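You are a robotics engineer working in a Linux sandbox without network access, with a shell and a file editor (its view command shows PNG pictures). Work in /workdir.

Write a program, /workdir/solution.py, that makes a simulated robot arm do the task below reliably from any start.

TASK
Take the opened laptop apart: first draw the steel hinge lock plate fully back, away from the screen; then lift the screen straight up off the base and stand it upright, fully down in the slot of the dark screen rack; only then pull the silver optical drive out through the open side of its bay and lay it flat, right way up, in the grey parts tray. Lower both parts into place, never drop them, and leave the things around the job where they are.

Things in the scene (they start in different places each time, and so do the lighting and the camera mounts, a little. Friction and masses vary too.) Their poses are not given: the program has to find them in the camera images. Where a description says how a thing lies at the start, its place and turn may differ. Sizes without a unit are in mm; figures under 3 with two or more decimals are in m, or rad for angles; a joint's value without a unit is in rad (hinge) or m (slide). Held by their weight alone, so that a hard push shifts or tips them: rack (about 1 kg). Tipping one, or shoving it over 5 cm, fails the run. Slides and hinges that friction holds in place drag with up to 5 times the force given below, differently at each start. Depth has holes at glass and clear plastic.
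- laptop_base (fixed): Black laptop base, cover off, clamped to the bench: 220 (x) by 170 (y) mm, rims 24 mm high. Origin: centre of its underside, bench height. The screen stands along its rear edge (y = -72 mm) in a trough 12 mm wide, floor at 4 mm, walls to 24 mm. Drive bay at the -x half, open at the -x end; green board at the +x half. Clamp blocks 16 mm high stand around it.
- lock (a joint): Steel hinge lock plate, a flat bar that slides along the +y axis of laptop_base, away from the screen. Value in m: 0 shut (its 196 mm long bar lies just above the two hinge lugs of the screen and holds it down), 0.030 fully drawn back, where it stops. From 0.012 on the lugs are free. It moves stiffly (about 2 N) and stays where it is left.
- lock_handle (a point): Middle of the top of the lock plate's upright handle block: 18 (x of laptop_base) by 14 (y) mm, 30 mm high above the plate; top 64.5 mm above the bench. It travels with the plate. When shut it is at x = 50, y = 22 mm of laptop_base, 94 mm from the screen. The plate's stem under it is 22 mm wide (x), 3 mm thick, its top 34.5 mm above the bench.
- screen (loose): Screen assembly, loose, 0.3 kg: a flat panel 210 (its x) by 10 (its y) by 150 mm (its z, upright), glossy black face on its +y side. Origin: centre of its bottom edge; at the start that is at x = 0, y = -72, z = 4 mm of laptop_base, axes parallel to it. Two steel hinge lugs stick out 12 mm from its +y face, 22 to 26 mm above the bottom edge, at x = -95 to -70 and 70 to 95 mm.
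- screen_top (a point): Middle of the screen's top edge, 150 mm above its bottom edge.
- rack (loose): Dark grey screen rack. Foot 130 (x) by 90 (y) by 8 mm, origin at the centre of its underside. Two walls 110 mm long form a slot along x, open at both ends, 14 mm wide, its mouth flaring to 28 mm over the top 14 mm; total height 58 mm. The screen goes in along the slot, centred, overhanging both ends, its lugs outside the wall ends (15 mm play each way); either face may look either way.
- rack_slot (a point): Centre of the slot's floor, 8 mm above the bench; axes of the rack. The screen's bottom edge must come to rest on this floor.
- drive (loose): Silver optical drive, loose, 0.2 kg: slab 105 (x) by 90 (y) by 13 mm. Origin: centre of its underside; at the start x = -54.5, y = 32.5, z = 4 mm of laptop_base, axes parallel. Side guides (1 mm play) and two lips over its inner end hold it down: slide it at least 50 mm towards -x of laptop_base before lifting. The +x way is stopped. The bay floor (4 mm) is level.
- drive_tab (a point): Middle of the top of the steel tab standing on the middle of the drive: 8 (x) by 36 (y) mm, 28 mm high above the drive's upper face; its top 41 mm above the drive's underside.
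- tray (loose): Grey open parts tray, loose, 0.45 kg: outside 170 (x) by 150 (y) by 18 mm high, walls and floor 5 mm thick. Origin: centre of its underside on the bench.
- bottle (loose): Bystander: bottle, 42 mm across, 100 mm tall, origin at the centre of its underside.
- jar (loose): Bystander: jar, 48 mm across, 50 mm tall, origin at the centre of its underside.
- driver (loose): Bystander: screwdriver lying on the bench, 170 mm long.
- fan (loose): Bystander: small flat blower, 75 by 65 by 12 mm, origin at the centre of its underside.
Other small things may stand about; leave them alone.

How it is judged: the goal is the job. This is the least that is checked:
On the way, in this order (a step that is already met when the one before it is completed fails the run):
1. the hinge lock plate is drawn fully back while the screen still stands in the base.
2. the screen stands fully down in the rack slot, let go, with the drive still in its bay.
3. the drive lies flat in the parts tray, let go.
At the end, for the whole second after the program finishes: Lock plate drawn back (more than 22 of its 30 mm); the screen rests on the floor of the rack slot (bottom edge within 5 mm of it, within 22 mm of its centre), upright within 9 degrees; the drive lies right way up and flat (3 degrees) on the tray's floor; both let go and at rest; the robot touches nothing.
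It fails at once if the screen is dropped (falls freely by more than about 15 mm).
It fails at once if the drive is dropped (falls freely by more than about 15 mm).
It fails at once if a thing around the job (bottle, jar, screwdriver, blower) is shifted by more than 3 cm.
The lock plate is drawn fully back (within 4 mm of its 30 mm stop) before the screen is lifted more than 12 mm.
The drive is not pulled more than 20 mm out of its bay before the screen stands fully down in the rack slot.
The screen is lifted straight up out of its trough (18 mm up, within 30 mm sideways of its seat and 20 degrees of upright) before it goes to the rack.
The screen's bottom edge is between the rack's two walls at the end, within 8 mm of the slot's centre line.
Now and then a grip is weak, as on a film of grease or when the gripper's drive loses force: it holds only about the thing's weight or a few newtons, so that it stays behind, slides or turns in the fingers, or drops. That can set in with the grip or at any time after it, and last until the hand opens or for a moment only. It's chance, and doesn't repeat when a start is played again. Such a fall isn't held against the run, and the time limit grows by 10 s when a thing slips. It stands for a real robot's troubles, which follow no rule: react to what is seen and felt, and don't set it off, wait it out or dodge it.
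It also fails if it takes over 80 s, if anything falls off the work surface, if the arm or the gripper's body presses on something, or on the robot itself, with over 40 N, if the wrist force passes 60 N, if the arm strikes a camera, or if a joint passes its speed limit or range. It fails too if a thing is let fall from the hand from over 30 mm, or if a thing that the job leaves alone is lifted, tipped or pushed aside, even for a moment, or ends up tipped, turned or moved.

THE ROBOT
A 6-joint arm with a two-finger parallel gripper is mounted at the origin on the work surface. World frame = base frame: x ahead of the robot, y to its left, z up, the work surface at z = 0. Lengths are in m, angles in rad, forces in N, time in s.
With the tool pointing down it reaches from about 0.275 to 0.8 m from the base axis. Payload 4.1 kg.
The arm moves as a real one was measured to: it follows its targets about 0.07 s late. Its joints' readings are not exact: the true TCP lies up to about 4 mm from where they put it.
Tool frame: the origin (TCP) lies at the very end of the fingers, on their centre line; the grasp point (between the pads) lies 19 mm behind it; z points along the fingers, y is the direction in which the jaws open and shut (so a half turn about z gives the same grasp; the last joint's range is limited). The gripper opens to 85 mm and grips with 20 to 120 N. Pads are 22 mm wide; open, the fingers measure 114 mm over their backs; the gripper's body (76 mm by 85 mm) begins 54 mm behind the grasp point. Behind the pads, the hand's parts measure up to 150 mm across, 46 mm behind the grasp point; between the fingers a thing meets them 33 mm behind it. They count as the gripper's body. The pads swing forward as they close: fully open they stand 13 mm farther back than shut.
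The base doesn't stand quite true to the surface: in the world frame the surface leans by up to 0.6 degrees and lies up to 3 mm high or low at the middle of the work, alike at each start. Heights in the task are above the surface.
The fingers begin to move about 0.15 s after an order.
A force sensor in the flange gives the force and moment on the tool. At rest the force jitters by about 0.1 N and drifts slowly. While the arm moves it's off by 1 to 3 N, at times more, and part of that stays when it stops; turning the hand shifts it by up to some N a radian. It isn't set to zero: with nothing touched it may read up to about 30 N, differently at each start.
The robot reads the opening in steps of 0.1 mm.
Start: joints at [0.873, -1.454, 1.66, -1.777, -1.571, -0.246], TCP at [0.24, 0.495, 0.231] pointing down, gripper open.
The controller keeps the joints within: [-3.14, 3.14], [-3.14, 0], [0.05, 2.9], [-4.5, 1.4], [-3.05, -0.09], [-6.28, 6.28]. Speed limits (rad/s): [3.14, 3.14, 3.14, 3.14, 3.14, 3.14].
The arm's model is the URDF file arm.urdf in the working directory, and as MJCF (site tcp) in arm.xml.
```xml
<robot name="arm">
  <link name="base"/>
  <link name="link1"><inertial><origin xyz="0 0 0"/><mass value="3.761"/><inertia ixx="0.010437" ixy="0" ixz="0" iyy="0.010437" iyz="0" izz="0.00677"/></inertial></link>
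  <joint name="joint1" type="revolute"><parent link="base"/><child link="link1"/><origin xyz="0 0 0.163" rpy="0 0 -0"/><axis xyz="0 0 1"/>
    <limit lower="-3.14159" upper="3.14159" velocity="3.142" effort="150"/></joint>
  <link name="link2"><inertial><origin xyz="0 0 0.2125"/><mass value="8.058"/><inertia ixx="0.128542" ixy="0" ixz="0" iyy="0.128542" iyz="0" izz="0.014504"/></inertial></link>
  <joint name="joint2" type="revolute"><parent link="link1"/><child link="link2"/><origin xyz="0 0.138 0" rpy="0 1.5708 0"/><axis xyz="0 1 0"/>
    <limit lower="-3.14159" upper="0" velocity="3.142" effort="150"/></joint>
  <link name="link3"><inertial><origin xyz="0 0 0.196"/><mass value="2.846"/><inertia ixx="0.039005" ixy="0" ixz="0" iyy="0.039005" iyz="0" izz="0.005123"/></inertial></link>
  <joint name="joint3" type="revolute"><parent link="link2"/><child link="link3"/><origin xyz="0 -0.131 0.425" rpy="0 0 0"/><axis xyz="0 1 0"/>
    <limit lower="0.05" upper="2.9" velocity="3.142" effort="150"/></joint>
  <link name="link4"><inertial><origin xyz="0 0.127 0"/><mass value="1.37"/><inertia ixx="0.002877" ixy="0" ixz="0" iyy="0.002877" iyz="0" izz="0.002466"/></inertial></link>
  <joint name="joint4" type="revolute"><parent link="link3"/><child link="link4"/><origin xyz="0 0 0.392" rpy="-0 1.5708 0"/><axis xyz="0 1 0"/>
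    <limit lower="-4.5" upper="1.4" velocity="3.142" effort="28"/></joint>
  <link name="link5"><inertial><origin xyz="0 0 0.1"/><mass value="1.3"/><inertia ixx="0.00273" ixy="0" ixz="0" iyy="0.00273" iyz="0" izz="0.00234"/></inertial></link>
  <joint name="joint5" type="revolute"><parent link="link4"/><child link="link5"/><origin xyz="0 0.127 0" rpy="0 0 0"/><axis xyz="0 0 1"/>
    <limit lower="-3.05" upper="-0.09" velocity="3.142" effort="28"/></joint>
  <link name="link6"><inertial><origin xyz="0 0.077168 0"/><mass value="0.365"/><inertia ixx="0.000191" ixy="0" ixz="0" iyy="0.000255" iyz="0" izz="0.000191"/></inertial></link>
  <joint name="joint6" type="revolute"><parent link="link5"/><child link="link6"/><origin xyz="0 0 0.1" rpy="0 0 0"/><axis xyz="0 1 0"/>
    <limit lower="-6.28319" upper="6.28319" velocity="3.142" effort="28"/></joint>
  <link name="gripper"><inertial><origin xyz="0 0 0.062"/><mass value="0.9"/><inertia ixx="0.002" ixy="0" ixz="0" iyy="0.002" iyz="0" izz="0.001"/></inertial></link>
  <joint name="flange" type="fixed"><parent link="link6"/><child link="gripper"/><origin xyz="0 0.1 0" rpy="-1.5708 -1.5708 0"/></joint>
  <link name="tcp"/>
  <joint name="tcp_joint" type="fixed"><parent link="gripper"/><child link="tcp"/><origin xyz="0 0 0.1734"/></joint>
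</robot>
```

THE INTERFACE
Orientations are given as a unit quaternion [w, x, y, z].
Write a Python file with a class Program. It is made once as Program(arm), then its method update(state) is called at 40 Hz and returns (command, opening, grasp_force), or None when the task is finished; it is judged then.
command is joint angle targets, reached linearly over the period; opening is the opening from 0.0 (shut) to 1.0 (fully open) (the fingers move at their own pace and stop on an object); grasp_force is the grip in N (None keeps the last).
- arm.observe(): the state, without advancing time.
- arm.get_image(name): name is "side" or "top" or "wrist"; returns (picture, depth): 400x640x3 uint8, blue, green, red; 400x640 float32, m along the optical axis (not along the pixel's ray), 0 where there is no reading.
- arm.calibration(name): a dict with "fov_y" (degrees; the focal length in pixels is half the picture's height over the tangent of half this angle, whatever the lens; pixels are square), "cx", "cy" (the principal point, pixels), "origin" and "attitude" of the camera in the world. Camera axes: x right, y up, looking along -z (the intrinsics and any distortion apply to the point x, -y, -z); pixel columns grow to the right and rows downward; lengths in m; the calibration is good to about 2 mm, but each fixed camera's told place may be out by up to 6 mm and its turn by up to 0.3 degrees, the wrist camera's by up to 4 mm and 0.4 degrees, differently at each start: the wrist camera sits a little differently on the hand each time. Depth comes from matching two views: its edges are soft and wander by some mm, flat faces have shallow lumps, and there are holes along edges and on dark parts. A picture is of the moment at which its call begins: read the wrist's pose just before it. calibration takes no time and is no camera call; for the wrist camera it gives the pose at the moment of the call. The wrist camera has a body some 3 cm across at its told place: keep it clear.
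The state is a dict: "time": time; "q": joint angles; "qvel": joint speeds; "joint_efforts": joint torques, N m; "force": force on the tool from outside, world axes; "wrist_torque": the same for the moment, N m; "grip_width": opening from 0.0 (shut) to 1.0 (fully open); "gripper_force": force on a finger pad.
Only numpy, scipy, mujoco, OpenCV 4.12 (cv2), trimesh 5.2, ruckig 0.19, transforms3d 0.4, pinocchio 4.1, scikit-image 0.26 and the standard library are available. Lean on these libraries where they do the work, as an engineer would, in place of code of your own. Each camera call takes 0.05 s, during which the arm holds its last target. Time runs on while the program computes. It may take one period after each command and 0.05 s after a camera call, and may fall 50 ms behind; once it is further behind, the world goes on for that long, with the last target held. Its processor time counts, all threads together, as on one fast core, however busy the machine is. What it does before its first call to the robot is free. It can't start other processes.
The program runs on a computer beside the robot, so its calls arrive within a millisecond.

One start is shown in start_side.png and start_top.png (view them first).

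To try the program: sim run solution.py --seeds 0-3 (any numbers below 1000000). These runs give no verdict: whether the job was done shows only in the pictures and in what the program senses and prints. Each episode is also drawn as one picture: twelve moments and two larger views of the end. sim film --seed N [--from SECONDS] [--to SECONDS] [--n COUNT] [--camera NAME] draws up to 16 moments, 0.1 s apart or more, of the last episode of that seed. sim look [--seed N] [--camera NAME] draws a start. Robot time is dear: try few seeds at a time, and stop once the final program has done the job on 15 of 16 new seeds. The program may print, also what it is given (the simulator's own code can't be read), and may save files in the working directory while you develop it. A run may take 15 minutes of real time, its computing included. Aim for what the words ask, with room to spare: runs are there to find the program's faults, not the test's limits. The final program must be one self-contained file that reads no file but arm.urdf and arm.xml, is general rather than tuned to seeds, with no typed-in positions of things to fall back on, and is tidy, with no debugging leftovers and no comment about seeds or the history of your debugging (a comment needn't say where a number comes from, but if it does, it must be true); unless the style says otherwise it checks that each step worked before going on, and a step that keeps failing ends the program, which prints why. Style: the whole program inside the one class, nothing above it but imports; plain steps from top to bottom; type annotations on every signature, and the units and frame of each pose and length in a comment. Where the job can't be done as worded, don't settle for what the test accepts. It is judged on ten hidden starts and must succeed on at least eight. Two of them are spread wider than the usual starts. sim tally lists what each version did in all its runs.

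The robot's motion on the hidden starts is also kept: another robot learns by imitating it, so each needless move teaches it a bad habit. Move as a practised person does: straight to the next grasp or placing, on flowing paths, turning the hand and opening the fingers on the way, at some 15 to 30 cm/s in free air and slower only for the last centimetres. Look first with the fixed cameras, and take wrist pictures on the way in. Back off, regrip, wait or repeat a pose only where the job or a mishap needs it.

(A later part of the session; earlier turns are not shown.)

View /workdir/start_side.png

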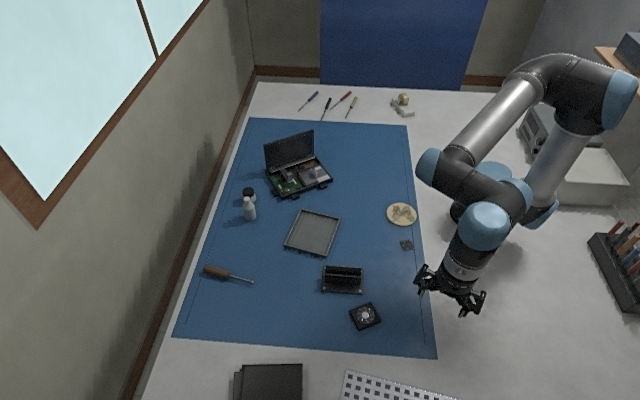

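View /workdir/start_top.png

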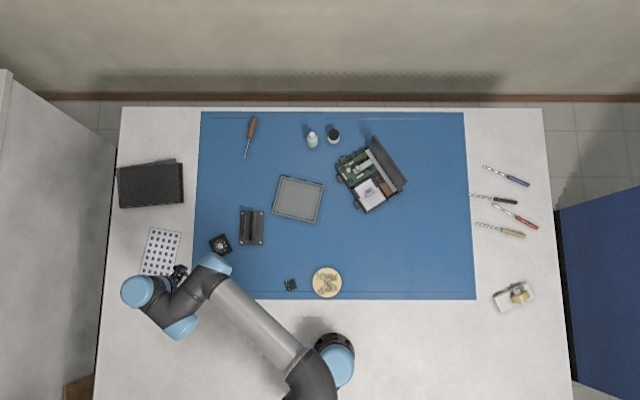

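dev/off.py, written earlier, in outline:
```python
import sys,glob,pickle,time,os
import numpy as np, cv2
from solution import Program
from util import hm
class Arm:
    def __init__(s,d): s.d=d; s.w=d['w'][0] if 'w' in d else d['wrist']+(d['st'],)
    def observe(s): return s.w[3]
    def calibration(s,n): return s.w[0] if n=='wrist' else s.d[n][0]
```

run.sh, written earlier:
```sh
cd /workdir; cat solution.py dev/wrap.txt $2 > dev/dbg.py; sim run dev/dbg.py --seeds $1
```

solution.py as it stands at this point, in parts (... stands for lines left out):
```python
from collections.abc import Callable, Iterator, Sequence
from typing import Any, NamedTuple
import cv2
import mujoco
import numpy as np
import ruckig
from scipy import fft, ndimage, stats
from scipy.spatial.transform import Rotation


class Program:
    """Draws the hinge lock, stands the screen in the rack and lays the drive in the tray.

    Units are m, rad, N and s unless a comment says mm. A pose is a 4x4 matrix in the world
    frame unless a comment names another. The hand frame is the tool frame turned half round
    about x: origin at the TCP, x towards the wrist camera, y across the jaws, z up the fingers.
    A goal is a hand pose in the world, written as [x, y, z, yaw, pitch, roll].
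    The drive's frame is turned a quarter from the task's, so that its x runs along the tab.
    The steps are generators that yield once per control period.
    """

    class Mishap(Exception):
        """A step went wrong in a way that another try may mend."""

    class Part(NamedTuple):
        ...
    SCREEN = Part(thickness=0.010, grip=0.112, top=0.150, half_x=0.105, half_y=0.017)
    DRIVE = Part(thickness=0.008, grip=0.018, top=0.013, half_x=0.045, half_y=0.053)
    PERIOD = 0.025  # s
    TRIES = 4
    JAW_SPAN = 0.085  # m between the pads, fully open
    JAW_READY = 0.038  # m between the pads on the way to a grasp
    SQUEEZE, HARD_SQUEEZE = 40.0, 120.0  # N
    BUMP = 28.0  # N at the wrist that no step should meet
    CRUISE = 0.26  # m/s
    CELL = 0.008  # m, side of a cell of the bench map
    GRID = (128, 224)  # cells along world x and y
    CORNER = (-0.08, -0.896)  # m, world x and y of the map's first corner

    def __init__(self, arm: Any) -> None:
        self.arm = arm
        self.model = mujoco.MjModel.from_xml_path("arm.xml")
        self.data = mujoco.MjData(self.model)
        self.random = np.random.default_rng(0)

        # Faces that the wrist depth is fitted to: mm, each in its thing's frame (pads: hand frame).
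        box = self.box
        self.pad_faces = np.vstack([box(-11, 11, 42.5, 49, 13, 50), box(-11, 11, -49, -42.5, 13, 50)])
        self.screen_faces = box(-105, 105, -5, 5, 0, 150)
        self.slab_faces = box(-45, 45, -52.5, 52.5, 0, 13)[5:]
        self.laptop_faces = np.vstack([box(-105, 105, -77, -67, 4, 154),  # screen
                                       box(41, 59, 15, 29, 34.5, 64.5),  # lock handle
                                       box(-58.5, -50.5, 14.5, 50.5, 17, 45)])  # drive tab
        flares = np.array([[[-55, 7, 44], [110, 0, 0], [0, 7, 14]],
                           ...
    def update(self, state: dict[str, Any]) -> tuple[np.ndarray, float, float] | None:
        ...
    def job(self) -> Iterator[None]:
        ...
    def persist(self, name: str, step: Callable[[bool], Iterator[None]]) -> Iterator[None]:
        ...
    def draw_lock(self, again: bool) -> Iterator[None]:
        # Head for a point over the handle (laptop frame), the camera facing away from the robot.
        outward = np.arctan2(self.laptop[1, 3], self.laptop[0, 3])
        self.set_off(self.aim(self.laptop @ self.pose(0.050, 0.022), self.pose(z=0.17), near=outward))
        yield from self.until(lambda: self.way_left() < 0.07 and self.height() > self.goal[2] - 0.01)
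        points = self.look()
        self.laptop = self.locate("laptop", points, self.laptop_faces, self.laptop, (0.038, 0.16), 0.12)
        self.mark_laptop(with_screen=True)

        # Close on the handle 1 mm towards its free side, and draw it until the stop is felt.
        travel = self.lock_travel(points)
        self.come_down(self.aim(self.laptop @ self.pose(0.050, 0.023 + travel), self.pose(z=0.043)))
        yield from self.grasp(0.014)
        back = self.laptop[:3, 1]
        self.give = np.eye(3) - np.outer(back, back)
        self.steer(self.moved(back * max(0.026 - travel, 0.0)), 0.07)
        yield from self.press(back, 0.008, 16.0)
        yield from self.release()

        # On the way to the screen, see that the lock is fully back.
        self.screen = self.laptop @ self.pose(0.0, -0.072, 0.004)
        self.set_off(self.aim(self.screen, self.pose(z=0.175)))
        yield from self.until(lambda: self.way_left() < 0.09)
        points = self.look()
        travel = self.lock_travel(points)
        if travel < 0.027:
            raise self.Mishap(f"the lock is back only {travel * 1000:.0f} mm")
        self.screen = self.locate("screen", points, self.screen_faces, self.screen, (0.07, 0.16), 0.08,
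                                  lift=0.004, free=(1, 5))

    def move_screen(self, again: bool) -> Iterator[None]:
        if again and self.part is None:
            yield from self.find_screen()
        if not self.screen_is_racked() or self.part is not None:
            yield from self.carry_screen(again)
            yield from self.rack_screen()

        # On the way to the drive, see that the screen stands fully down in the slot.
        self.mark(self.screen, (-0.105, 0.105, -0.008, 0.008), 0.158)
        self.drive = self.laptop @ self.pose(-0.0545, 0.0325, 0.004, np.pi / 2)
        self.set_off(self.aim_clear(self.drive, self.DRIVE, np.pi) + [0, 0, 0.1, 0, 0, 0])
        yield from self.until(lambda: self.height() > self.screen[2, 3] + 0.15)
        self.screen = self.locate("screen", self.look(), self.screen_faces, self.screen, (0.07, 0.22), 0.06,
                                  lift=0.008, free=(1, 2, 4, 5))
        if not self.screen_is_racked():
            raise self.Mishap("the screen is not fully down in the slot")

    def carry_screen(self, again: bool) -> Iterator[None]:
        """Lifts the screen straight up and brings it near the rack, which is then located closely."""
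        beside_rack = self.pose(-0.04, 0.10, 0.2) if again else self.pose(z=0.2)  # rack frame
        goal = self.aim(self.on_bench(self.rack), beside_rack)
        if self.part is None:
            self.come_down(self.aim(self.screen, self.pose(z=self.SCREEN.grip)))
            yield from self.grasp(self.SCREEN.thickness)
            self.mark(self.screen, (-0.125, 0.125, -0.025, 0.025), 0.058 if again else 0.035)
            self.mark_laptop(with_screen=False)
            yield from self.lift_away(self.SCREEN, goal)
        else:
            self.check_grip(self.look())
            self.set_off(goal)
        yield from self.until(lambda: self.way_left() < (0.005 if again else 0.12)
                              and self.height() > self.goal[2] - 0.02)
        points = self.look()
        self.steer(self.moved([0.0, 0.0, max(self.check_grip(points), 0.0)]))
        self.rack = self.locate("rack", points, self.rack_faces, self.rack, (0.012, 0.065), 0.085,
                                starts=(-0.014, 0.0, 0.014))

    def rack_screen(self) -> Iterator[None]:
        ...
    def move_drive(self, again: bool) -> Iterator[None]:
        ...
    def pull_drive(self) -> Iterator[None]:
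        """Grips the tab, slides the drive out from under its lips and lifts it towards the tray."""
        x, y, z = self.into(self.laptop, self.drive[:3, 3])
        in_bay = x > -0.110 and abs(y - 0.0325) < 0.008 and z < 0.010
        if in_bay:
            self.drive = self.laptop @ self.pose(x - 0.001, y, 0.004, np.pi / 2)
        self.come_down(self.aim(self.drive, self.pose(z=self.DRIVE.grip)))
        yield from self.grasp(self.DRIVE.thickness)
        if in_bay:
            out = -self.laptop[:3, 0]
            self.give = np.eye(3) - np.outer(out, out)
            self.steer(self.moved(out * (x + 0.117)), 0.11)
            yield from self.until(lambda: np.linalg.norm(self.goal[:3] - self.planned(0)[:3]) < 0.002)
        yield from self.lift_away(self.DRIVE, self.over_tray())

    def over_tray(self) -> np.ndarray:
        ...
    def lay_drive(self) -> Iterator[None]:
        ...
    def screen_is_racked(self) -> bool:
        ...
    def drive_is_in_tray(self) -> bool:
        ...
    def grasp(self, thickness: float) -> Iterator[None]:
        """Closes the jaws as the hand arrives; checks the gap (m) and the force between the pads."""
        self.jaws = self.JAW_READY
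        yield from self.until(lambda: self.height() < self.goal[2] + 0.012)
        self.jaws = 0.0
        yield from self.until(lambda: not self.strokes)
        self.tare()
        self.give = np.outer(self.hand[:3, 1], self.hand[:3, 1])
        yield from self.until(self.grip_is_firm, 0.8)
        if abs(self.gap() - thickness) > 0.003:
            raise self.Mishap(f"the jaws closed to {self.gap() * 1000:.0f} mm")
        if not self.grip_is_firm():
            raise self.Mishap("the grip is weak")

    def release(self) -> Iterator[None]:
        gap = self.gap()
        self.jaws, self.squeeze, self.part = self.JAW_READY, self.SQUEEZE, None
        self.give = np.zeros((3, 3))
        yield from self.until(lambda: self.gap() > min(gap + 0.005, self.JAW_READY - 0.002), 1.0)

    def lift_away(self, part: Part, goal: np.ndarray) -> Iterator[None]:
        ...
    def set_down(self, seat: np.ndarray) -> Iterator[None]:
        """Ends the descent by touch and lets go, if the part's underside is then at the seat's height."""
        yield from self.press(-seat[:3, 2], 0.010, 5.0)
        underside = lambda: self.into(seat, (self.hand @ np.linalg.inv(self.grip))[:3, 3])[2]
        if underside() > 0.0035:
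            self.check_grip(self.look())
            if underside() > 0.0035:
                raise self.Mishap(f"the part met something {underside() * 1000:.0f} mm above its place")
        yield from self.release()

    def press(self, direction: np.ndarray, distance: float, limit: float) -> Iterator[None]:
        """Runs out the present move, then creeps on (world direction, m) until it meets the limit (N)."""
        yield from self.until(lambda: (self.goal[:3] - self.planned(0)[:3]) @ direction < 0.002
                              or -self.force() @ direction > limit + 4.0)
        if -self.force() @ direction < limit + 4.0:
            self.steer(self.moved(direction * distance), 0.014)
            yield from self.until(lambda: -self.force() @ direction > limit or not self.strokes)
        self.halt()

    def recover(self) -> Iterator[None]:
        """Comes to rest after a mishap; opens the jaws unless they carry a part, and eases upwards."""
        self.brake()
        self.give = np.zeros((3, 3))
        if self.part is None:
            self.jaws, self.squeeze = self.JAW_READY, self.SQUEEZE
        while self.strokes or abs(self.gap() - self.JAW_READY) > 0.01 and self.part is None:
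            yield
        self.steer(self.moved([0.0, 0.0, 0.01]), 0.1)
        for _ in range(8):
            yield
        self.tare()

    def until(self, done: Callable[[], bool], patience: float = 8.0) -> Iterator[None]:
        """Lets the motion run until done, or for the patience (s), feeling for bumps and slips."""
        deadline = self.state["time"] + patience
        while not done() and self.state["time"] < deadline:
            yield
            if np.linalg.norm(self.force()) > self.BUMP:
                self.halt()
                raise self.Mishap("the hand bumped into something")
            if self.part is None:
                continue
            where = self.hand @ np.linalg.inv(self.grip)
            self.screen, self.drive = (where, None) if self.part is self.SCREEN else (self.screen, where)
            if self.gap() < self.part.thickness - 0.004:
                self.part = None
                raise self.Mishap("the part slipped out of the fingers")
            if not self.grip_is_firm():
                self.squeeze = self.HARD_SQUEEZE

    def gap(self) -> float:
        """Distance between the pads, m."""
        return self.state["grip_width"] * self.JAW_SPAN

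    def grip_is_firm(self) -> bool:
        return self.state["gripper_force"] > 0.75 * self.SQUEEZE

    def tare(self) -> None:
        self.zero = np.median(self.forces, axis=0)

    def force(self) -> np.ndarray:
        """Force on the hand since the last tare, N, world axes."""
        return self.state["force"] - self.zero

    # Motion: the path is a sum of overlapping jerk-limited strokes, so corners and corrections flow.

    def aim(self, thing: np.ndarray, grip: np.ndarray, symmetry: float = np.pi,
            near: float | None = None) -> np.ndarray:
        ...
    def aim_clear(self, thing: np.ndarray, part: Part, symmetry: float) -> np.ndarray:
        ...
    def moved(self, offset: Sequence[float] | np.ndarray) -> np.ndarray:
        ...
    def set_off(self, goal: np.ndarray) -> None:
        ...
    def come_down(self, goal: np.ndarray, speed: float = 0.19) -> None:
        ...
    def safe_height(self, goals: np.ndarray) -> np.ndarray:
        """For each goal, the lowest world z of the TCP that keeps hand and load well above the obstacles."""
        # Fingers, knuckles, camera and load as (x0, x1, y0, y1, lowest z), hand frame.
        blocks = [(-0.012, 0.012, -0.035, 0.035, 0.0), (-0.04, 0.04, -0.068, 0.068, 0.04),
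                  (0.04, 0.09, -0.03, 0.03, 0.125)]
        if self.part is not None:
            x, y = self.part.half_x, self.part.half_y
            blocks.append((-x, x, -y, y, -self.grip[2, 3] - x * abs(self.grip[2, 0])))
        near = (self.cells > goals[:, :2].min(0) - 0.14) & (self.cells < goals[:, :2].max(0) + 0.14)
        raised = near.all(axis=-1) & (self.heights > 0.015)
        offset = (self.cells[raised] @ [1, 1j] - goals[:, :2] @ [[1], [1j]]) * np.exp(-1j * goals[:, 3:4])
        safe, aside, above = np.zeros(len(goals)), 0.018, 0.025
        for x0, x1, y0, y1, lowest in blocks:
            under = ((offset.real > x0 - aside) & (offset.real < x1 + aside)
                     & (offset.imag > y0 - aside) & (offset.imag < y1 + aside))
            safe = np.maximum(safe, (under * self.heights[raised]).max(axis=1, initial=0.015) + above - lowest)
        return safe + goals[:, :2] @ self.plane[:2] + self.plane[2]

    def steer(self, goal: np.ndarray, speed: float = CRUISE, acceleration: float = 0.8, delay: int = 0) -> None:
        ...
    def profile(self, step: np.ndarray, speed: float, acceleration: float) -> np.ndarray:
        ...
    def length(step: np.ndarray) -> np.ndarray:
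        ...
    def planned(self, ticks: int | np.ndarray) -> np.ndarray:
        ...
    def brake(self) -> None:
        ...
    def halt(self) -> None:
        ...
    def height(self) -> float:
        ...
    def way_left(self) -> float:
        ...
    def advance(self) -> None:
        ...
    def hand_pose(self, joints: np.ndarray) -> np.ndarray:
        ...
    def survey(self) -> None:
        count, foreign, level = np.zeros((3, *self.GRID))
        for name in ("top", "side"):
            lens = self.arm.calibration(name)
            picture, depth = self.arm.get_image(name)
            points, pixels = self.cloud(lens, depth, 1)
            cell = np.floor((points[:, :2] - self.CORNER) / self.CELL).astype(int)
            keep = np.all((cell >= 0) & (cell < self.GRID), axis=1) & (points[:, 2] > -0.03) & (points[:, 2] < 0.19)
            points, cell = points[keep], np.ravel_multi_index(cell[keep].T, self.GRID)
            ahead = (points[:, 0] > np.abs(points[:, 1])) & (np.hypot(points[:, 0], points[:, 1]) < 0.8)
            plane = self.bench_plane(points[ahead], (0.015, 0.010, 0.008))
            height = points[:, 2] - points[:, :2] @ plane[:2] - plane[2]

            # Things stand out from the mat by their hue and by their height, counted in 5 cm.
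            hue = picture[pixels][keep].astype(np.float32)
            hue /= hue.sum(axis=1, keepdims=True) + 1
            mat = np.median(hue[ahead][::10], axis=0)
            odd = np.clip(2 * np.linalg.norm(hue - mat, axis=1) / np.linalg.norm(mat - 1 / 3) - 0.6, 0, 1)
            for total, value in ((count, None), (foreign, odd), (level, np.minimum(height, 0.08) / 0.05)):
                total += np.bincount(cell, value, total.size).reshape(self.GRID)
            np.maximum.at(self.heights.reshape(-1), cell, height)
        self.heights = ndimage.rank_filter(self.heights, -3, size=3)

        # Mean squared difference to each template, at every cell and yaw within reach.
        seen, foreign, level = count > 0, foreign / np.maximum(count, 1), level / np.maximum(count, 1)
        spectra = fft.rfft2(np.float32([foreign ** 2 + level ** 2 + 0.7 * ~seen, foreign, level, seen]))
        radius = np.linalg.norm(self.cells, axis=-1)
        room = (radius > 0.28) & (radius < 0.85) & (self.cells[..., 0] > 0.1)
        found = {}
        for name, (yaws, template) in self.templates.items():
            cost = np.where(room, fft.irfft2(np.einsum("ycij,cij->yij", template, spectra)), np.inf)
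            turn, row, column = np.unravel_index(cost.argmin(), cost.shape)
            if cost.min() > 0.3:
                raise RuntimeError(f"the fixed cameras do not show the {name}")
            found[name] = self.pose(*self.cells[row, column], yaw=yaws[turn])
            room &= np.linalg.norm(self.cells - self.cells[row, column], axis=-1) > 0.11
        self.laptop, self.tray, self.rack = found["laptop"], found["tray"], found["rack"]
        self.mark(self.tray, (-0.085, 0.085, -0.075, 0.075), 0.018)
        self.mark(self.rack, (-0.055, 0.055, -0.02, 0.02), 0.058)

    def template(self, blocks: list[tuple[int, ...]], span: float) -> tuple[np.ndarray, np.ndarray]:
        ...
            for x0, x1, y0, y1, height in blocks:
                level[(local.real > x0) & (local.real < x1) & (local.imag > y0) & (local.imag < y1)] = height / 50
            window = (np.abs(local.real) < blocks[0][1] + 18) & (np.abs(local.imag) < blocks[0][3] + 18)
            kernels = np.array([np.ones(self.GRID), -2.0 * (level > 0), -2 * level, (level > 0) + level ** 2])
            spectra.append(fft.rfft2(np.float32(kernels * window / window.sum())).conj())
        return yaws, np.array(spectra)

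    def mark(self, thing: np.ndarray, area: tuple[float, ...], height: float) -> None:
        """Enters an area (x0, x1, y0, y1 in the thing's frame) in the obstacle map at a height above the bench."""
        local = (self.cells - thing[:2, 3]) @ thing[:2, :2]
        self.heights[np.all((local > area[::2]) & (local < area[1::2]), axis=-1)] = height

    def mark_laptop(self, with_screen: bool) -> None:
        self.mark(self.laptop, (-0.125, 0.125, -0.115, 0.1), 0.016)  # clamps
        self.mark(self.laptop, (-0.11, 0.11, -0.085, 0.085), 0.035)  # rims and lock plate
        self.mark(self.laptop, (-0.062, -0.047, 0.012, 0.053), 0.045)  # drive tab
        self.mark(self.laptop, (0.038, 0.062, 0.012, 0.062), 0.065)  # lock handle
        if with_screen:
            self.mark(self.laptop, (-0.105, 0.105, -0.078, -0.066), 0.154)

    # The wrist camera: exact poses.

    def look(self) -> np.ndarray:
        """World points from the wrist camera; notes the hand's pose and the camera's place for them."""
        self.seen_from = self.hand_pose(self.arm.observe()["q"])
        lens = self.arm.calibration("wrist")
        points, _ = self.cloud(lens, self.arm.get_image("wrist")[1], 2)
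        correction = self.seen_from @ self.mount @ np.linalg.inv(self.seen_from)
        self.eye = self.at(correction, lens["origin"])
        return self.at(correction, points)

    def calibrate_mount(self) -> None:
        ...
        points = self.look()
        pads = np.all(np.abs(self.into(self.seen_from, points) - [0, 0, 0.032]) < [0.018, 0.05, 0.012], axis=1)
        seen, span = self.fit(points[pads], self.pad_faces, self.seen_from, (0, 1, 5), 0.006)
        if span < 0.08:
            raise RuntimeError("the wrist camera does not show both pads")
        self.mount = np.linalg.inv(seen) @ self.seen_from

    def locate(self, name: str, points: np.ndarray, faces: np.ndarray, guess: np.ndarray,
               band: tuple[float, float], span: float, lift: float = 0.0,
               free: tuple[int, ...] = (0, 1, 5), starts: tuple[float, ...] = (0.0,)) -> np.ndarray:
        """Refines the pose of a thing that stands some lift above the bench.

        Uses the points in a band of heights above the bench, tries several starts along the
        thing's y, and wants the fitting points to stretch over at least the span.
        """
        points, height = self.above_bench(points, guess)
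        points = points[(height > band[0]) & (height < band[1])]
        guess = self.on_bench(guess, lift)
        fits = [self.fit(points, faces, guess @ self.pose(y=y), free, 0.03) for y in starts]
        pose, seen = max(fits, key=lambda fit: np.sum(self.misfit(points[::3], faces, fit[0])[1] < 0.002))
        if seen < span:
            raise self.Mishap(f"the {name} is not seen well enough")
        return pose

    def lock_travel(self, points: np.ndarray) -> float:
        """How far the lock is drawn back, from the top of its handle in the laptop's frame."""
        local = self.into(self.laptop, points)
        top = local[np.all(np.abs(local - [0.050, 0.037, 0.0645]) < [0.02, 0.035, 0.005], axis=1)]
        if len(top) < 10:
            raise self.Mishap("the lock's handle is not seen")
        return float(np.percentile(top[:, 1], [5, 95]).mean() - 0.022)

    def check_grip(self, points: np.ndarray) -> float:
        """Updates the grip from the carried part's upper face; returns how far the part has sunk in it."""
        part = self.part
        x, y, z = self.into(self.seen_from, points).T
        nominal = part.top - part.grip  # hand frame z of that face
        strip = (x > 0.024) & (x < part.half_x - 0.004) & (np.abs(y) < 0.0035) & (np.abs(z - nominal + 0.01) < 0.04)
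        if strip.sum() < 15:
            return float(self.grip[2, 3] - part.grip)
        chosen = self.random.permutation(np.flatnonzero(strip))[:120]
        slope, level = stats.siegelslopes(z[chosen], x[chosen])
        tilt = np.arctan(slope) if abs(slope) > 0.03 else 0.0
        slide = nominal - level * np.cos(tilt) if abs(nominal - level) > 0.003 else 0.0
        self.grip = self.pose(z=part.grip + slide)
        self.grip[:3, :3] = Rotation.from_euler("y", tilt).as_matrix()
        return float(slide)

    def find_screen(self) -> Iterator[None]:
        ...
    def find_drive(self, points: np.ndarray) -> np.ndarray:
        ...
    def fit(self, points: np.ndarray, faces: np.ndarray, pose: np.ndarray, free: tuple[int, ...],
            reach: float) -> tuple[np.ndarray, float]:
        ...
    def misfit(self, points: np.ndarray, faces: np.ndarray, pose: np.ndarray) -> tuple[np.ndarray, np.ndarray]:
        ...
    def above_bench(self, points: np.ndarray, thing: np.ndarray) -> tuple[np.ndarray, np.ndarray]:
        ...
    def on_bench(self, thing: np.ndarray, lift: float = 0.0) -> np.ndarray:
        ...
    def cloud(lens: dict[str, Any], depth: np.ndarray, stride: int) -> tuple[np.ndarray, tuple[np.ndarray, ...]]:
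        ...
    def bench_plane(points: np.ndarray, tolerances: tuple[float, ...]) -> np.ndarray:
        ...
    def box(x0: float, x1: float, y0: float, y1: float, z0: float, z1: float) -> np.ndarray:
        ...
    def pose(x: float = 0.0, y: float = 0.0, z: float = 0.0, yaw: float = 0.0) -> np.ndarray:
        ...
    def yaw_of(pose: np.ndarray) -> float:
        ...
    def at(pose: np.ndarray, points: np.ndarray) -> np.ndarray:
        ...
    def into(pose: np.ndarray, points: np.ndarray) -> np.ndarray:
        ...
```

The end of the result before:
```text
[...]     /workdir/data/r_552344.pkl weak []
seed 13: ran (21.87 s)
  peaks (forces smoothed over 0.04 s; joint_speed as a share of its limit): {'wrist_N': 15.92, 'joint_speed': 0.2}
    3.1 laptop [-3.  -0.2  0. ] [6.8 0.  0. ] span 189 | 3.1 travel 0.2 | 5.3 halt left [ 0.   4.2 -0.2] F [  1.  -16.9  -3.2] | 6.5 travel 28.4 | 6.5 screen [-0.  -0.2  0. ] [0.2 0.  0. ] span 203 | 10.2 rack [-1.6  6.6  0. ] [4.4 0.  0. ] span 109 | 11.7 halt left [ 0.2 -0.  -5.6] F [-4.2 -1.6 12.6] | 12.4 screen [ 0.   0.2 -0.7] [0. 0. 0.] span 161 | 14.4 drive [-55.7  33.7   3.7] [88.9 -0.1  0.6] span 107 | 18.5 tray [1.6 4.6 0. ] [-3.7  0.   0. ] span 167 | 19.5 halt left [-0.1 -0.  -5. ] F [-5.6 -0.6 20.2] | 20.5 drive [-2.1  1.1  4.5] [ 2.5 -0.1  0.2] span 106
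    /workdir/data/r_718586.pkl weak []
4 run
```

```bash
cd /workdir/dev; python pl.py 718586; cat > v7.py <<'E'
from off import *
from scipy import stats
for f in sorted(glob.glob('data/r_*'),key=os.path.getmtime):
    d=pickle.load(open(f,'rb')); a=Arm(d); p=Program(a); p.calibrate_mount(); p.survey()
    a.w=d['w'][1]; P=p.look(); p.laptop=p.locate('l',P,p.laptop_faces,p.laptop,(.038,.16),.12); o=[]
    for i in(1,2):
        a.w=d['w'][i]; P=p.look(); Q=p.into(p.laptop,P)
        for b in(.005,.003,.002):
            T=Q[np.all(np.abs(Q-[.05,.037,.0645])<[.02,.035,b],axis=1)]; o.append(np.percentile(T[:,1],[3,97]).mean()*1e3-22)
        g=p.laptop@p.pose(y=.03*(i-1)); h,_=p.fit(P[Q[:,2]>.038],p.box(41,59,15,29,34.5,64.5),g,(0,1),.03); o.append(p.into(p.laptop,h[:3,3])[1]*1e3)
    z=[]
    for w in d['w']:
        if w[3]['grip_width']>.15: continue
        a.w=w; P=p.look(); x,y,zz=p.into(p.seen_from,P).T; part=p.SCREEN if w[3]['grip_width']>.1 else p.DRIVE; n=part.top-part.grip
        k=(x>.024)&(x<part.half_x-.004)&(abs(y)<.0035)&(abs(zz-n+.01)<.04); s,l=stats.siegelslopes(zz[k],x[k]); z.append('%d:%.1f/%.1f/%.3f'%(k.sum(),(n-l)*1e3,(n-np.median(zz[k]))*1e3,s))
    print(f[7:13],np.round(o,1),*z)
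E
python v7.py
```

View /workdir/m.png

```text
542164 [ 0.1  0.4  0.8 -1.6 28.5 28.9 28.9 29.5] 1045:0.2/0.3/-0.002 1040:0.4/0.3/0.000 90:0.6/1.1/-0.014
358943 [ 0.4  0.3  0.1 -0.6 28.1 28.2 27.9 29.4] 1009:1.3/1.5/-0.004 1016:1.3/1.5/-0.003 106:1.1/1.1/-0.001
612608 [-0.3 -0.1 -0.5 -2.1 26.9 27.1 27.1 28.6] 1035:1.5/1.7/-0.002 1036:1.6/1.7/-0.001 93:1.1/2.3/-0.038
384461 [ 0.   0.2  0.6 -0.6 29.3 29.6 29.4 30.5] 1061:-0.9/-0.7/-0.003 1059:-0.9/-0.8/-0.002 101:-0.8/-1.1/0.008
471839 [ 0.4  0.4  0.3 -1.2 29.8 29.8 29.  30.4] 1004:0.4/0.4/-0.001 989:0.2/0.4/-0.002 90:-0.5/0.0/-0.015
476294 [-0.6 -0.7 -0.7 -4.1 27.7 27.3 27.3 28.1] 1058:1.8/1.7/0.003 969:7.2/6.5/0.011 92:1.6/1.9/-0.008
745116 [ 0.7  0.4  0.1 -1.8 28.4 28.2 28.6 29.2] 1037:0.6/0.9/-0.004 1034:0.7/0.9/-0.003 92:0.8/1.3/-0.015
349319 [-0.2 -0.4 -0.4 -1.8 27.7 28.2 28.2 29.9] 1040:1.0/1.4/-0.007 1028:0.9/1.5/-0.008 102:1.2/0.7/0.015
471626 [ 0.6  0.6 -0.  -0.3 28.8 28.8 29.4 30.2] 1044:0.8/0.6/0.002 1047:0.7/0.7/-0.000 95:2.0/1.1/0.028
671981 [ 0.1 -0.1 -0.4 -2.5 27.8 28.3 28.3 28.5] 1011:1.8/2.0/-0.003 1007:1.8/1.9/-0.002 102:1.4/1.2/0.007
552344 [ 0.6  0.1  0.4 -0.6 29.5 29.5 29.5 29.9] 1035:-0.1/-0.1/-0.000 1038:-0.1/-0.0/-0.001 1019:0.0/0.1/-0.001 102:0.7/0.5/0.008 100:0.0/0.4/-0.011
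718586 [ 0.2 -0.2 -0.5 -1.1 28.4 29.  29.  29.6] 1037:0.7/0.7/0.000 1031:0.8/0.7/0.002 1042:0.7/0.8/-0.001 107:1.4/0.7/0.020 108:0.6/0.8/-0.006
736903 [ 0.2  0.4  0.4 -1.4 28.  28.  28.  29. ] 1023:0.6/0.4/0.003 981:2.9/2.8/0.001 980:3.0/2.9/0.001 102:1.4/0.8/0.019 104:0.3/0.8/-0.016
437780 [ 1.4  0.8  0.7 -0.3 28.4 29.  28.8 29.5] 1015:0.7/0.6/0.001 1024:0.7/0.5/0.002 1015:0.7/0.6/0.001 96:0.1/0.7/-0.017 98:0.7/0.8/-0.001
```

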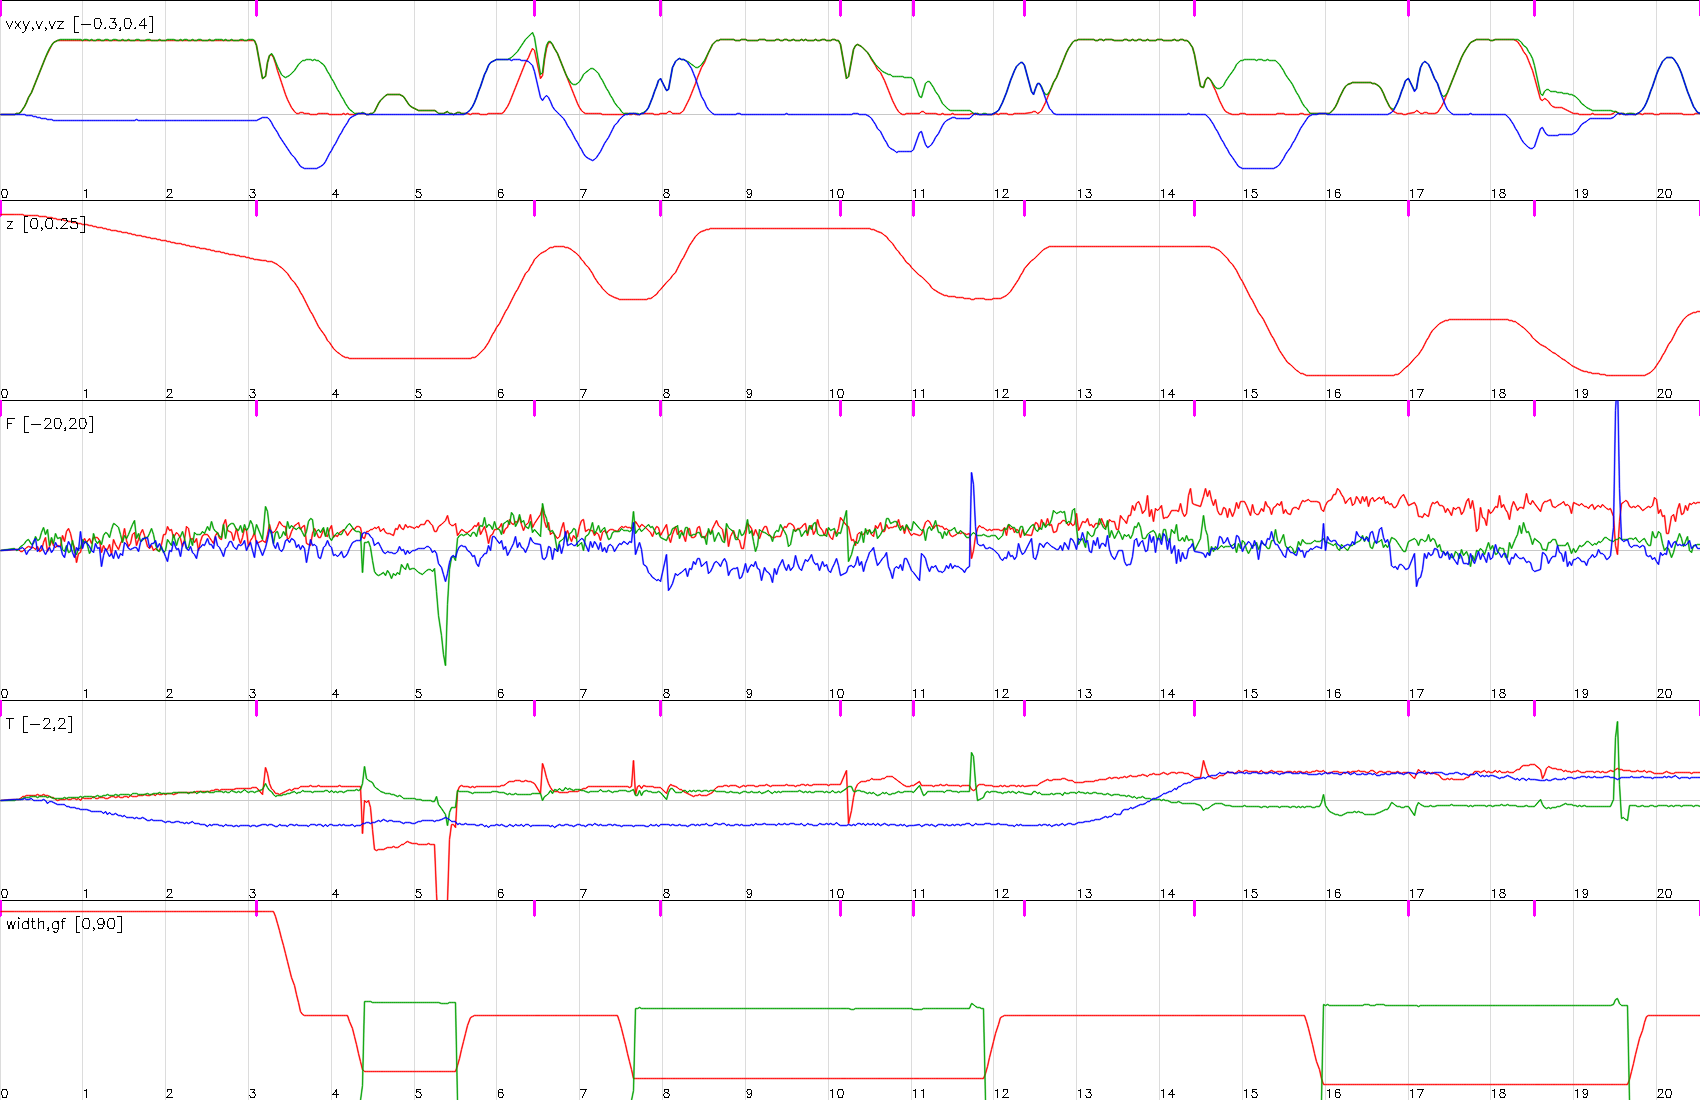

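```bash
cd /workdir/dev; python pl.py 736903 7 12.5; cat > v8.py <<'E'
from off import *
for f in sorted(glob.glob('data/r_*'),key=os.path.getmtime):
    d=pickle.load(open(f,'rb')); a=Arm(d); p=Program(a); p.calibrate_mount(); p.survey(); o=[]
    for i in (0,1):
        a.w=d['w'][i]; Q=p.into(*(lambda P:(p.seen_from,P))(p.look()))
        k=(abs(Q[:,0])<.007)&(abs(Q[:,2]-.032)<.01)&(abs(abs(Q[:,1])-.0425)<.003); o.append((np.median(Q[k&(Q[:,1]>0),1])-np.median(Q[k&(Q[:,1]<0),1]))*1e3)
    P=p.look(); L=p.locate('l',P,p.laptop_faces,p.laptop,(.038,.16),.12); Q=p.into(L,P)
    top=np.median(Q[(abs(Q[:,1]+.072)<.003)&(Q[:,2]>.148)&(Q[:,2]<.16),2])*1e3
    bar=np.median(Q[(abs(Q[:,1]+.055)<.004)&(abs(Q[:,0])<.08)&(abs(Q[:,2]-.0345)<.004),2])*1e3
    print(f[7:13],np.round(o,2),'top %.1f bar %.2f'%(top,bar),'bench z %.1f'%(p.plane@[.55,-.15,1]*1e3),p.plane[:2])
E
python v8.py
```

View /workdir/m.png

```text
542164 [85.32 85.42] top 153.2 bar 33.90 bench z 8.8 [-0.0014 -0.0004]
358943 [84.88 84.88] top 152.8 bar 33.86 bench z 8.7 [-0.0038 -0.0052]
612608 [84.59 84.4 ] top 152.6 bar 33.88 bench z 10.9 [-0.0035 -0.0034]
384461 [86.13 85.94] top 154.6 bar 34.28 bench z 2.1 [-0.0038 -0.0048]
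471839 [85.57 85.63] top 153.7 bar 34.05 bench z 5.8 [-0.0012 -0.0099]
476294 [84.76 84.79] top 152.4 bar 33.61 bench z 7.7 [-0.002 -0.007]
745116 [85.51 85.44] top 153.3 bar 33.96 bench z 10.4 [-0.0042 -0.0045]
349319 [85.54 85.44] top 153.2 bar 33.91 bench z 8.9 [-0.0057 -0.0089]
471626 [85.11 85.23] top 153.3 bar 33.84 bench z 8.3 [ 0.0025 -0.0071]
671981 [84.83 84.9 ] top 152.6 bar 33.83 bench z 9.4 [-0.0023 -0.0104]
552344 [85.89 85.58] top 153.5 bar 34.00 bench z 8.8 [-0.0027 -0.003 ]
718586 [85.6  85.77] top 153.3 bar 34.01 bench z 8.8 [ 0.0015 -0.0098]
736903 [85.38 85.39] top 153.2 bar 34.06 bench z 5.4 [-0.0009 -0.0031]
437780 [85.75 85.4 ] top 153.7 bar 34.01 bench z 4.9 [-0.0035 -0.0124]
```

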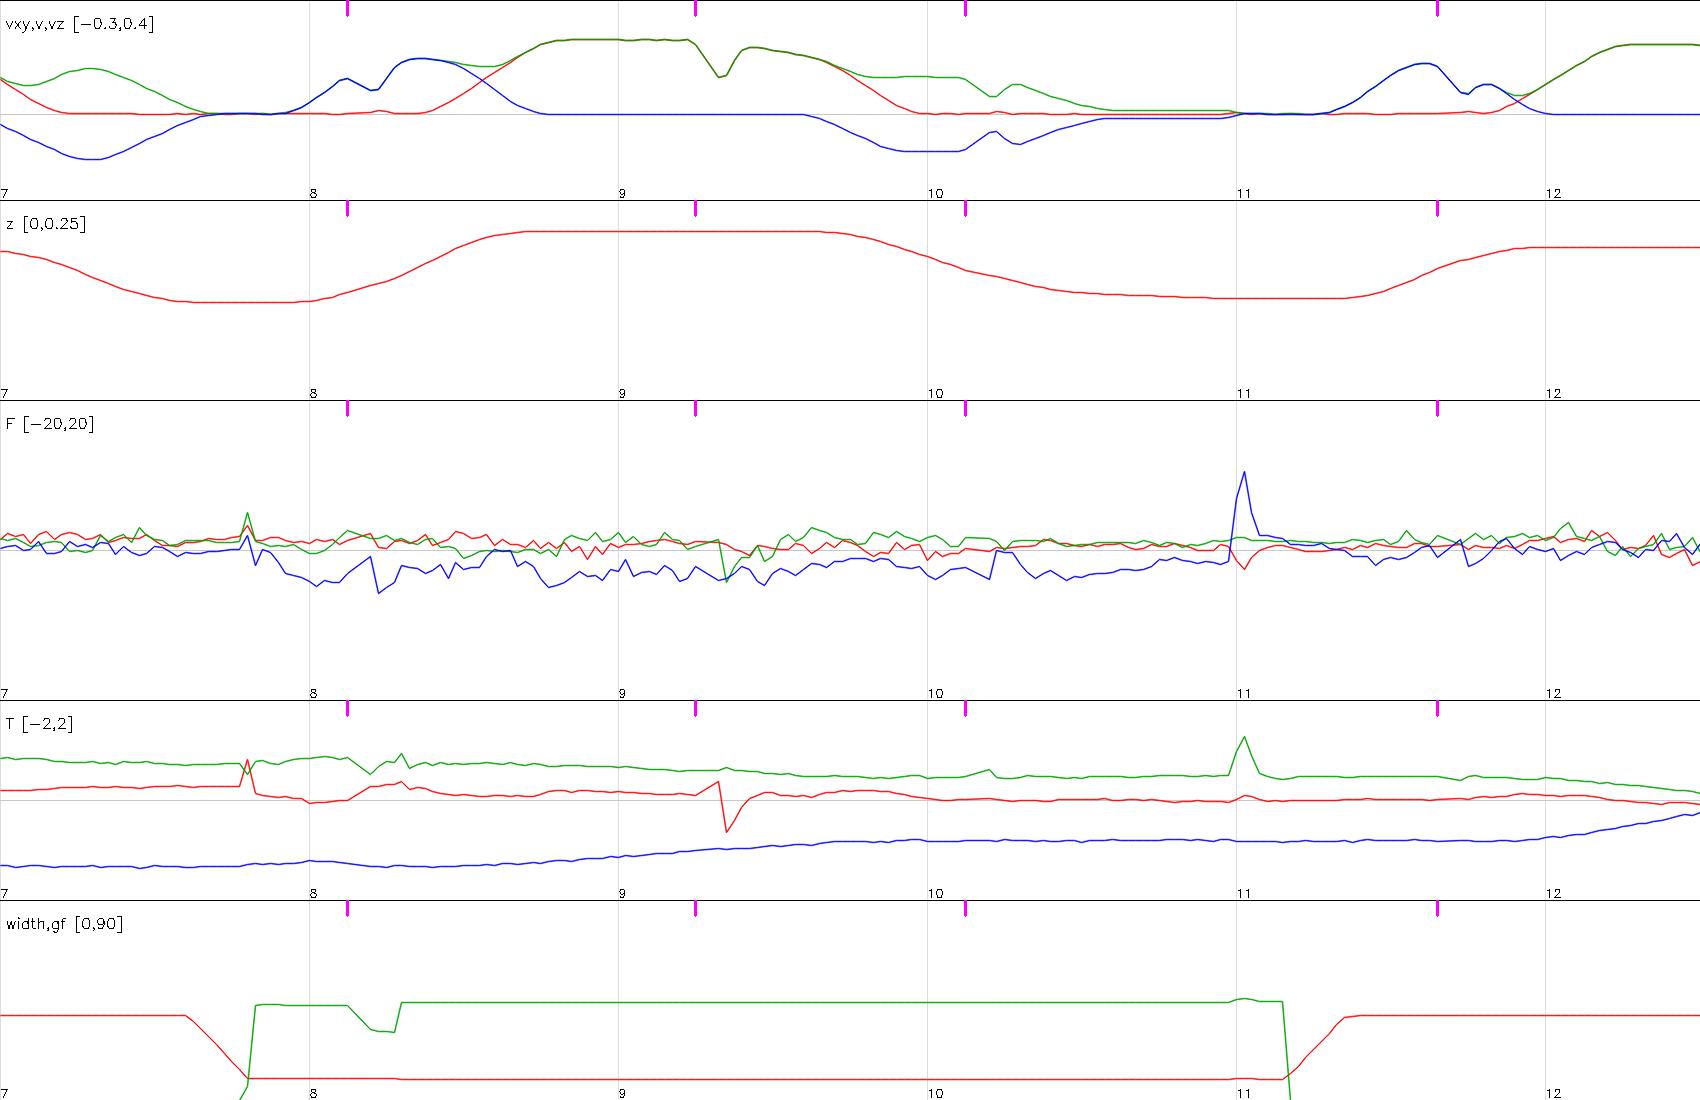

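```bash
cd /workdir; python - <<'E'
s=open('solution.py').read()
def rep(a,b):
    global s
    assert s.count(a)==1,(s.count(a),a); s=s.replace(a,b)
rep("""hand frame

        self.strokes""","""hand frame
        self.depth_scale = 1.0  # correction of the wrist camera's depth

        self.strokes""")
rep("""        self.mark_laptop(with_screen=True)

""","""        points = self.calibrate_depth(points)
        self.laptop = self.locate("laptop", points, self.laptop_faces, self.laptop, (0.038, 0.16), 0.12)
        self.mark_laptop()

""")
rep("""        self.screen = self.laptop @ self.pose(0.0, -0.072, 0.004)
        self.set_off(self.aim(self.screen""","""        self.set_off(self.aim(self.screen""")
rep("travel < 0.027:","travel < 0.0265:")
rep("""        self.mark(self.screen, (-0.105, 0.105, -0.008, 0.008), 0.158)
""","")
rep("""            self.mark(self.screen, (-0.125, 0.125, -0.025, 0.025), 0.058 if again else 0.035)
            self.mark_laptop(with_screen=False)
""","")
rep("if not self.screen_is_racked() or self.part is not None:","if self.part is not None or not self.screen_is_racked():")
rep("""self.planned(0)[:3]) < 0.002)
        yield from self.lift_away""","""self.planned(0)[:3]) < 0.002)
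            if self.gap() > self.DRIVE.thickness + 0.006:
                raise self.Mishap("the drive forced the jaws apart")
        yield from self.lift_away""")
rep("""        yield from self.until(self.grip_is_firm, 0.8)
""","""        yield from self.until(self.grip_is_firm, 0.8, "the grip is weak or empty")
""")
rep("""        if not self.grip_is_firm():
            raise self.Mishap("the grip is weak")
""","")
rep("self.JAW_READY - 0.002), 1.0)","self.JAW_READY - 0.002), 2.0, \"the jaws stay shut\")")
rep("""        underside = lambda: self.into(seat, (self.hand @ np.linalg.inv(self.grip))[:3, 3])[2]
        if underside() > 0.0035:
            self.check_grip(self.look())
            if underside() > 0.0035:
                raise self.Mishap(f"the part met something {underside() * 1000:.0f} mm above its place")
""","""        if self.into(seat, self.carried()[:3, 3])[2] > 0.0035:
            self.check_grip(self.look())
            if self.into(seat, self.carried()[:3, 3])[2] > 0.0035:
                raise self.Mishap("the part met something above its place")
""")
rep("distance), 0.014)","distance), 0.012)")
a=s.index("    def recover("); b=s.index("    def gap(")
s=s[:a]+'''    def recover(self) -> Iterator[None]:
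        """Comes to rest after a mishap, backing off what it presses on; opens unless it carries a part."""
        push = self.force()
        if np.linalg.norm(push) > self.BUMP / 2:
            self.halt()
            self.steer(self.moved(0.006 * push / np.linalg.norm(push)))
        else:
            self.brake()
        self.give = np.zeros((3, 3))
        if self.part is None:
            self.jaws, self.squeeze = self.JAW_READY, self.SQUEEZE
        for _ in range(max(len(self.strokes[0]), 12)):
            yield

    def until(self, done: Callable[[], bool], patience: float = 8.0,
              complaint: str = "the hand does not arrive") -> Iterator[None]:
        """Lets the motion run until done, for at most the patience (s), feeling for bumps and slips."""
        deadline = self.state["time"] + patience
        while not done():
            yield
            if self.state["time"] > deadline:
                raise self.Mishap(complaint)
            if np.linalg.norm(self.force()) > self.BUMP:
                raise self.Mishap("the hand bumped into something")
            if self.part is not None:
                self.mind_part()

    def mind_part(self) -> None:
        """Keeps track of the carried part, squeezes harder if the grip weakens, and notices its loss."""
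        if self.part is self.SCREEN:
            self.screen = self.carried()
        else:
            self.drive = self.carried()
        if self.gap() < self.part.thickness - 0.004:
            self.part = None
            raise self.Mishap("the part slipped out of the fingers")
        if not self.grip_is_firm():
            self.squeeze = self.HARD_SQUEEZE

    def carried(self) -> np.ndarray:
        """Pose of the carried part."""
        return self.hand @ np.linalg.inv(self.grip)

'''+s[b:]
rep("0.75 * self.SQUEEZE","0.85 * self.SQUEEZE")
rep("""        near = (self.cells > goals""","""        heights = self.heights.copy()
        if self.part is not self.SCREEN:
            top = self.screen[2, 3] + self.SCREEN.top - self.on_bench(self.screen)[2, 3]
            heights[self.footprint(self.screen, (-0.105, 0.105, -0.008, 0.008))] = top
        near = (self.cells > goals""")
rep("(self.heights > 0.015)","(heights > 0.015)")
rep("under * self.heights[raised]","under * heights[raised]")
rep("""        self.mark(self.tray, (-0.085, 0.085, -0.075, 0.075), 0.018)
        self.mark(self.rack, (-0.055, 0.055, -0.02, 0.02), 0.058)
""","""        self.heights[self.footprint(self.tray, (-0.085, 0.085, -0.075, 0.075))] = 0.018
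        self.heights[self.footprint(self.rack, (-0.055, 0.055, -0.02, 0.02))] = 0.058
        self.screen = self.laptop @ self.pose(0.0, -0.072, 0.004)
""")
a=s.index("    def mark(self"); b=s.index("    # The wrist camera: exact")
s=s[:a]+'''    def footprint(self, thing: np.ndarray, area: tuple[float, ...]) -> np.ndarray:
        """Mask of the map's cells within an area (x0, x1, y0, y1) of a thing's frame."""
        local = (self.cells - thing[:2, 3]) @ thing[:2, :2]
        return np.all((local > area[::2]) & (local < area[1::2]), axis=-1)

    def mark_laptop(self) -> None:
        """Redraws the closely located laptop in the map, and places the screen, which is tracked apart."""
        for area, height in (((-0.125, 0.125, -0.125, 0.1), 0.016),  # clamps
                             ((-0.11, 0.11, -0.085, 0.085), 0.035),  # rims and lock plate
                             ((-0.062, -0.047, 0.012, 0.053), 0.045),  # drive tab
                             ((0.038, 0.062, 0.012, 0.062), 0.065)):  # lock handle
            self.heights[self.footprint(self.laptop, area)] = height
        self.screen = self.laptop @ self.pose(0.0, -0.072, 0.004)

'''+s[b:]
rep("""get_image("wrist")[1], 2)""","""get_image("wrist")[1] * self.depth_scale, 2)""")
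rep("""    def locate(self""",'''    def calibrate_depth(self, points: np.ndarray) -> np.ndarray:
        """Scales the wrist depth so that the seated screen has its known height; returns the points so scaled."""
        local = self.into(self.laptop, points)
        top = local[np.all(np.abs(local - [0.0, -0.072, 0.154]) < [0.1, 0.003, 0.005], axis=1), 2]
        scale = float(0.154 / np.median(top)) if len(top) > 30 else 1.0
        self.depth_scale *= scale
        return self.eye + (points - self.eye) * scale

    def locate(self''')
rep("[0.02, 0.035, 0.005], axis=1)]","[0.02, 0.035, 0.003], axis=1)]")
rep("np.percentile(top[:, 1], [5, 95])","np.percentile(top[:, 1], [3, 97])")
rep("abs(nominal - level) > 0.003","abs(nominal - level) > 0.002")
rep("abs(slope) > 0.03","abs(slope) > 0.04")
rep("""        tilt = np.arctan(slope) if abs(slope) > 0.04 else 0.0
        slide = nominal - level * np.cos(tilt) if abs(nominal - level) > 0.002 else 0.0
""","""        if abs(slope) < 0.04:
            slope, level = 0.0, np.median(z[strip])
        tilt = np.arctan(slope)
        slide = nominal - level * np.cos(tilt) if abs(nominal - level) > 0.002 else 0.0
""")
open('solution.py','w').write(s)
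s=open('dev/wrap.txt').read()
s=s.replace("x['gripper_force']<30][::4])","x['gripper_force']<36][::4],'gaps',[(round(a['time'],1),round(x['time']-a['time'],3)) for a,x in zip(L[1:],L[2:]) if x['time']-a['time']>.08])")
s=s.replace(""",'span %d'%(s.span*1e3)); return r
    def lock""","""); return r
    def lock""")
open('dev/wrap.txt','w').write(s)
E
cat > dev/f1.txt <<'E'
# faults put in from outside the program: short lock pull, screen stays behind, drive stays behind
_Q=Program
class Program(_Q):
    n=0; fake=None; lifts=0
    def steer(s,goal,speed=.26,acceleration=.8,delay=0):
        if speed==.07 and s.n==0: s.n=1; goal=s.goal+(goal-s.goal)*.3
        super().steer(goal,speed,acceleration,delay)
    def lift_away(s,part,goal):
        s.lifts+=1
        if s.lifts in(1,3):
            s.fake=part
            for _ in range(10): yield
        yield from super().lift_away(part,goal)
    def tamper(s,st):
        if s.fake and s.jaws>0: s.fake=None
        if s.fake: st['gripper_force']=42.
        return st
    def meddle(s,r):
        return (r[0],(s.fake.thickness+.003)/.085,r[2]) if s.fake and s.jaws==0 else r
E
bash dev/run.sh 14 dev/f1.txt | grep -v -E "printed|picture"
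```

```text
seed 14: ran (35.93 s)
  peaks (forces smoothed over 0.04 s; joint_speed as a share of its limit): {'wrist_N': 18.31, 'joint_speed': 0.27}
    Mishap in drawing the lock: the lock is back only 17 mm.
    Mishap in racking the screen: the part slipped as it was lifted.
    Mishap in taking out the drive: the part slipped as it was lifted.
    Done: lock drawn, screen in the rack, drive in the tray.
    3.1 laptop [-1.3  0.2  0. ] [0.8 0.  0. ] | 3.1 laptop [-0.5 -0.7  0. ] [0. 0. 0.] | 3.1 travel 0.9 | 5.4 halt left [-0.3  0.4 -0.2] F [ 4.7 -3.8 -3. ] | 6.5 travel 16.9 | 6.5 RECOVER | 6.9 laptop [-1.7  0.5  0. ] [-0.1  0.  -0. ] | 6.9 laptop [0.1 0.  0. ] [-0.  0.  0.] | 6.9 travel 15.9 | 9.0 halt left [-2.9  3.9 -0.3] F [ 13.1 -11.4  -9.8] | 10.1 travel 30.4 | 10.1 screen [0.  0.1 0. ] [0.2 0.  0. ] | 11.9 SLIDE [  0.    0.  123.9] [0. 0. 0.] | 12.1 SLIDE [  0.    0.  146.3] [0. 0. 0.] | 12.9 halt left [ 0.   0.  -0.1] F [0.3 1.  0.9] | 13.1 RECOVER | 18.0 rack [-1.7 -2.5 -0. ] [0.7 0.  0. ] | 19.9 halt left [ 0.1 -0.  -4.9] F [-2.9  0.9  6.4] | 20.6 screen [ 0.   0.4 -0. ] [-0.1 -0.   0. ] | 21.9 drive [-52.1  31.8   3.2] [87.8 -0.  -0.1] span 107 | 24.8 SLIDE [ 0.   0.  31.6] [0. 0. 0.] | 25.0 SLIDE [ 0.   0.  53.4] [0. 0. 0.] | 25.7 halt left [ 0.  -0.  -0.1] F [-0.4  0.1  0.2] | 25.9 RECOVER | 27.5 drive [-116.1   33.2    2.5] [94.4  0.3 -3.7] span 108 | 32.2 tray [-5.8  1.5 -0. ] [-0.7  0.   0. ] | 33.5 halt left [ 0.2  0.  -4.1] F [-3.1 -2.6 10.9] | 34.6 drive [-0.1 -1.3  4.6] [89.5 -0.2  0.2] span 106
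    /workdir/data/r_679272.pkl weak [11.53, 11.62, 11.72, 11.82, 11.97, 12.07, 12.22, 12.32, 12.43, 12.53, 12.62, 12.72, 12.82, 24.43, 24.52, 24.62, 24.73, 24.88, 24.98, 25.12, 25.23, 25.32, 25.43, 25.52, 25.62] gaps []
1 run
```

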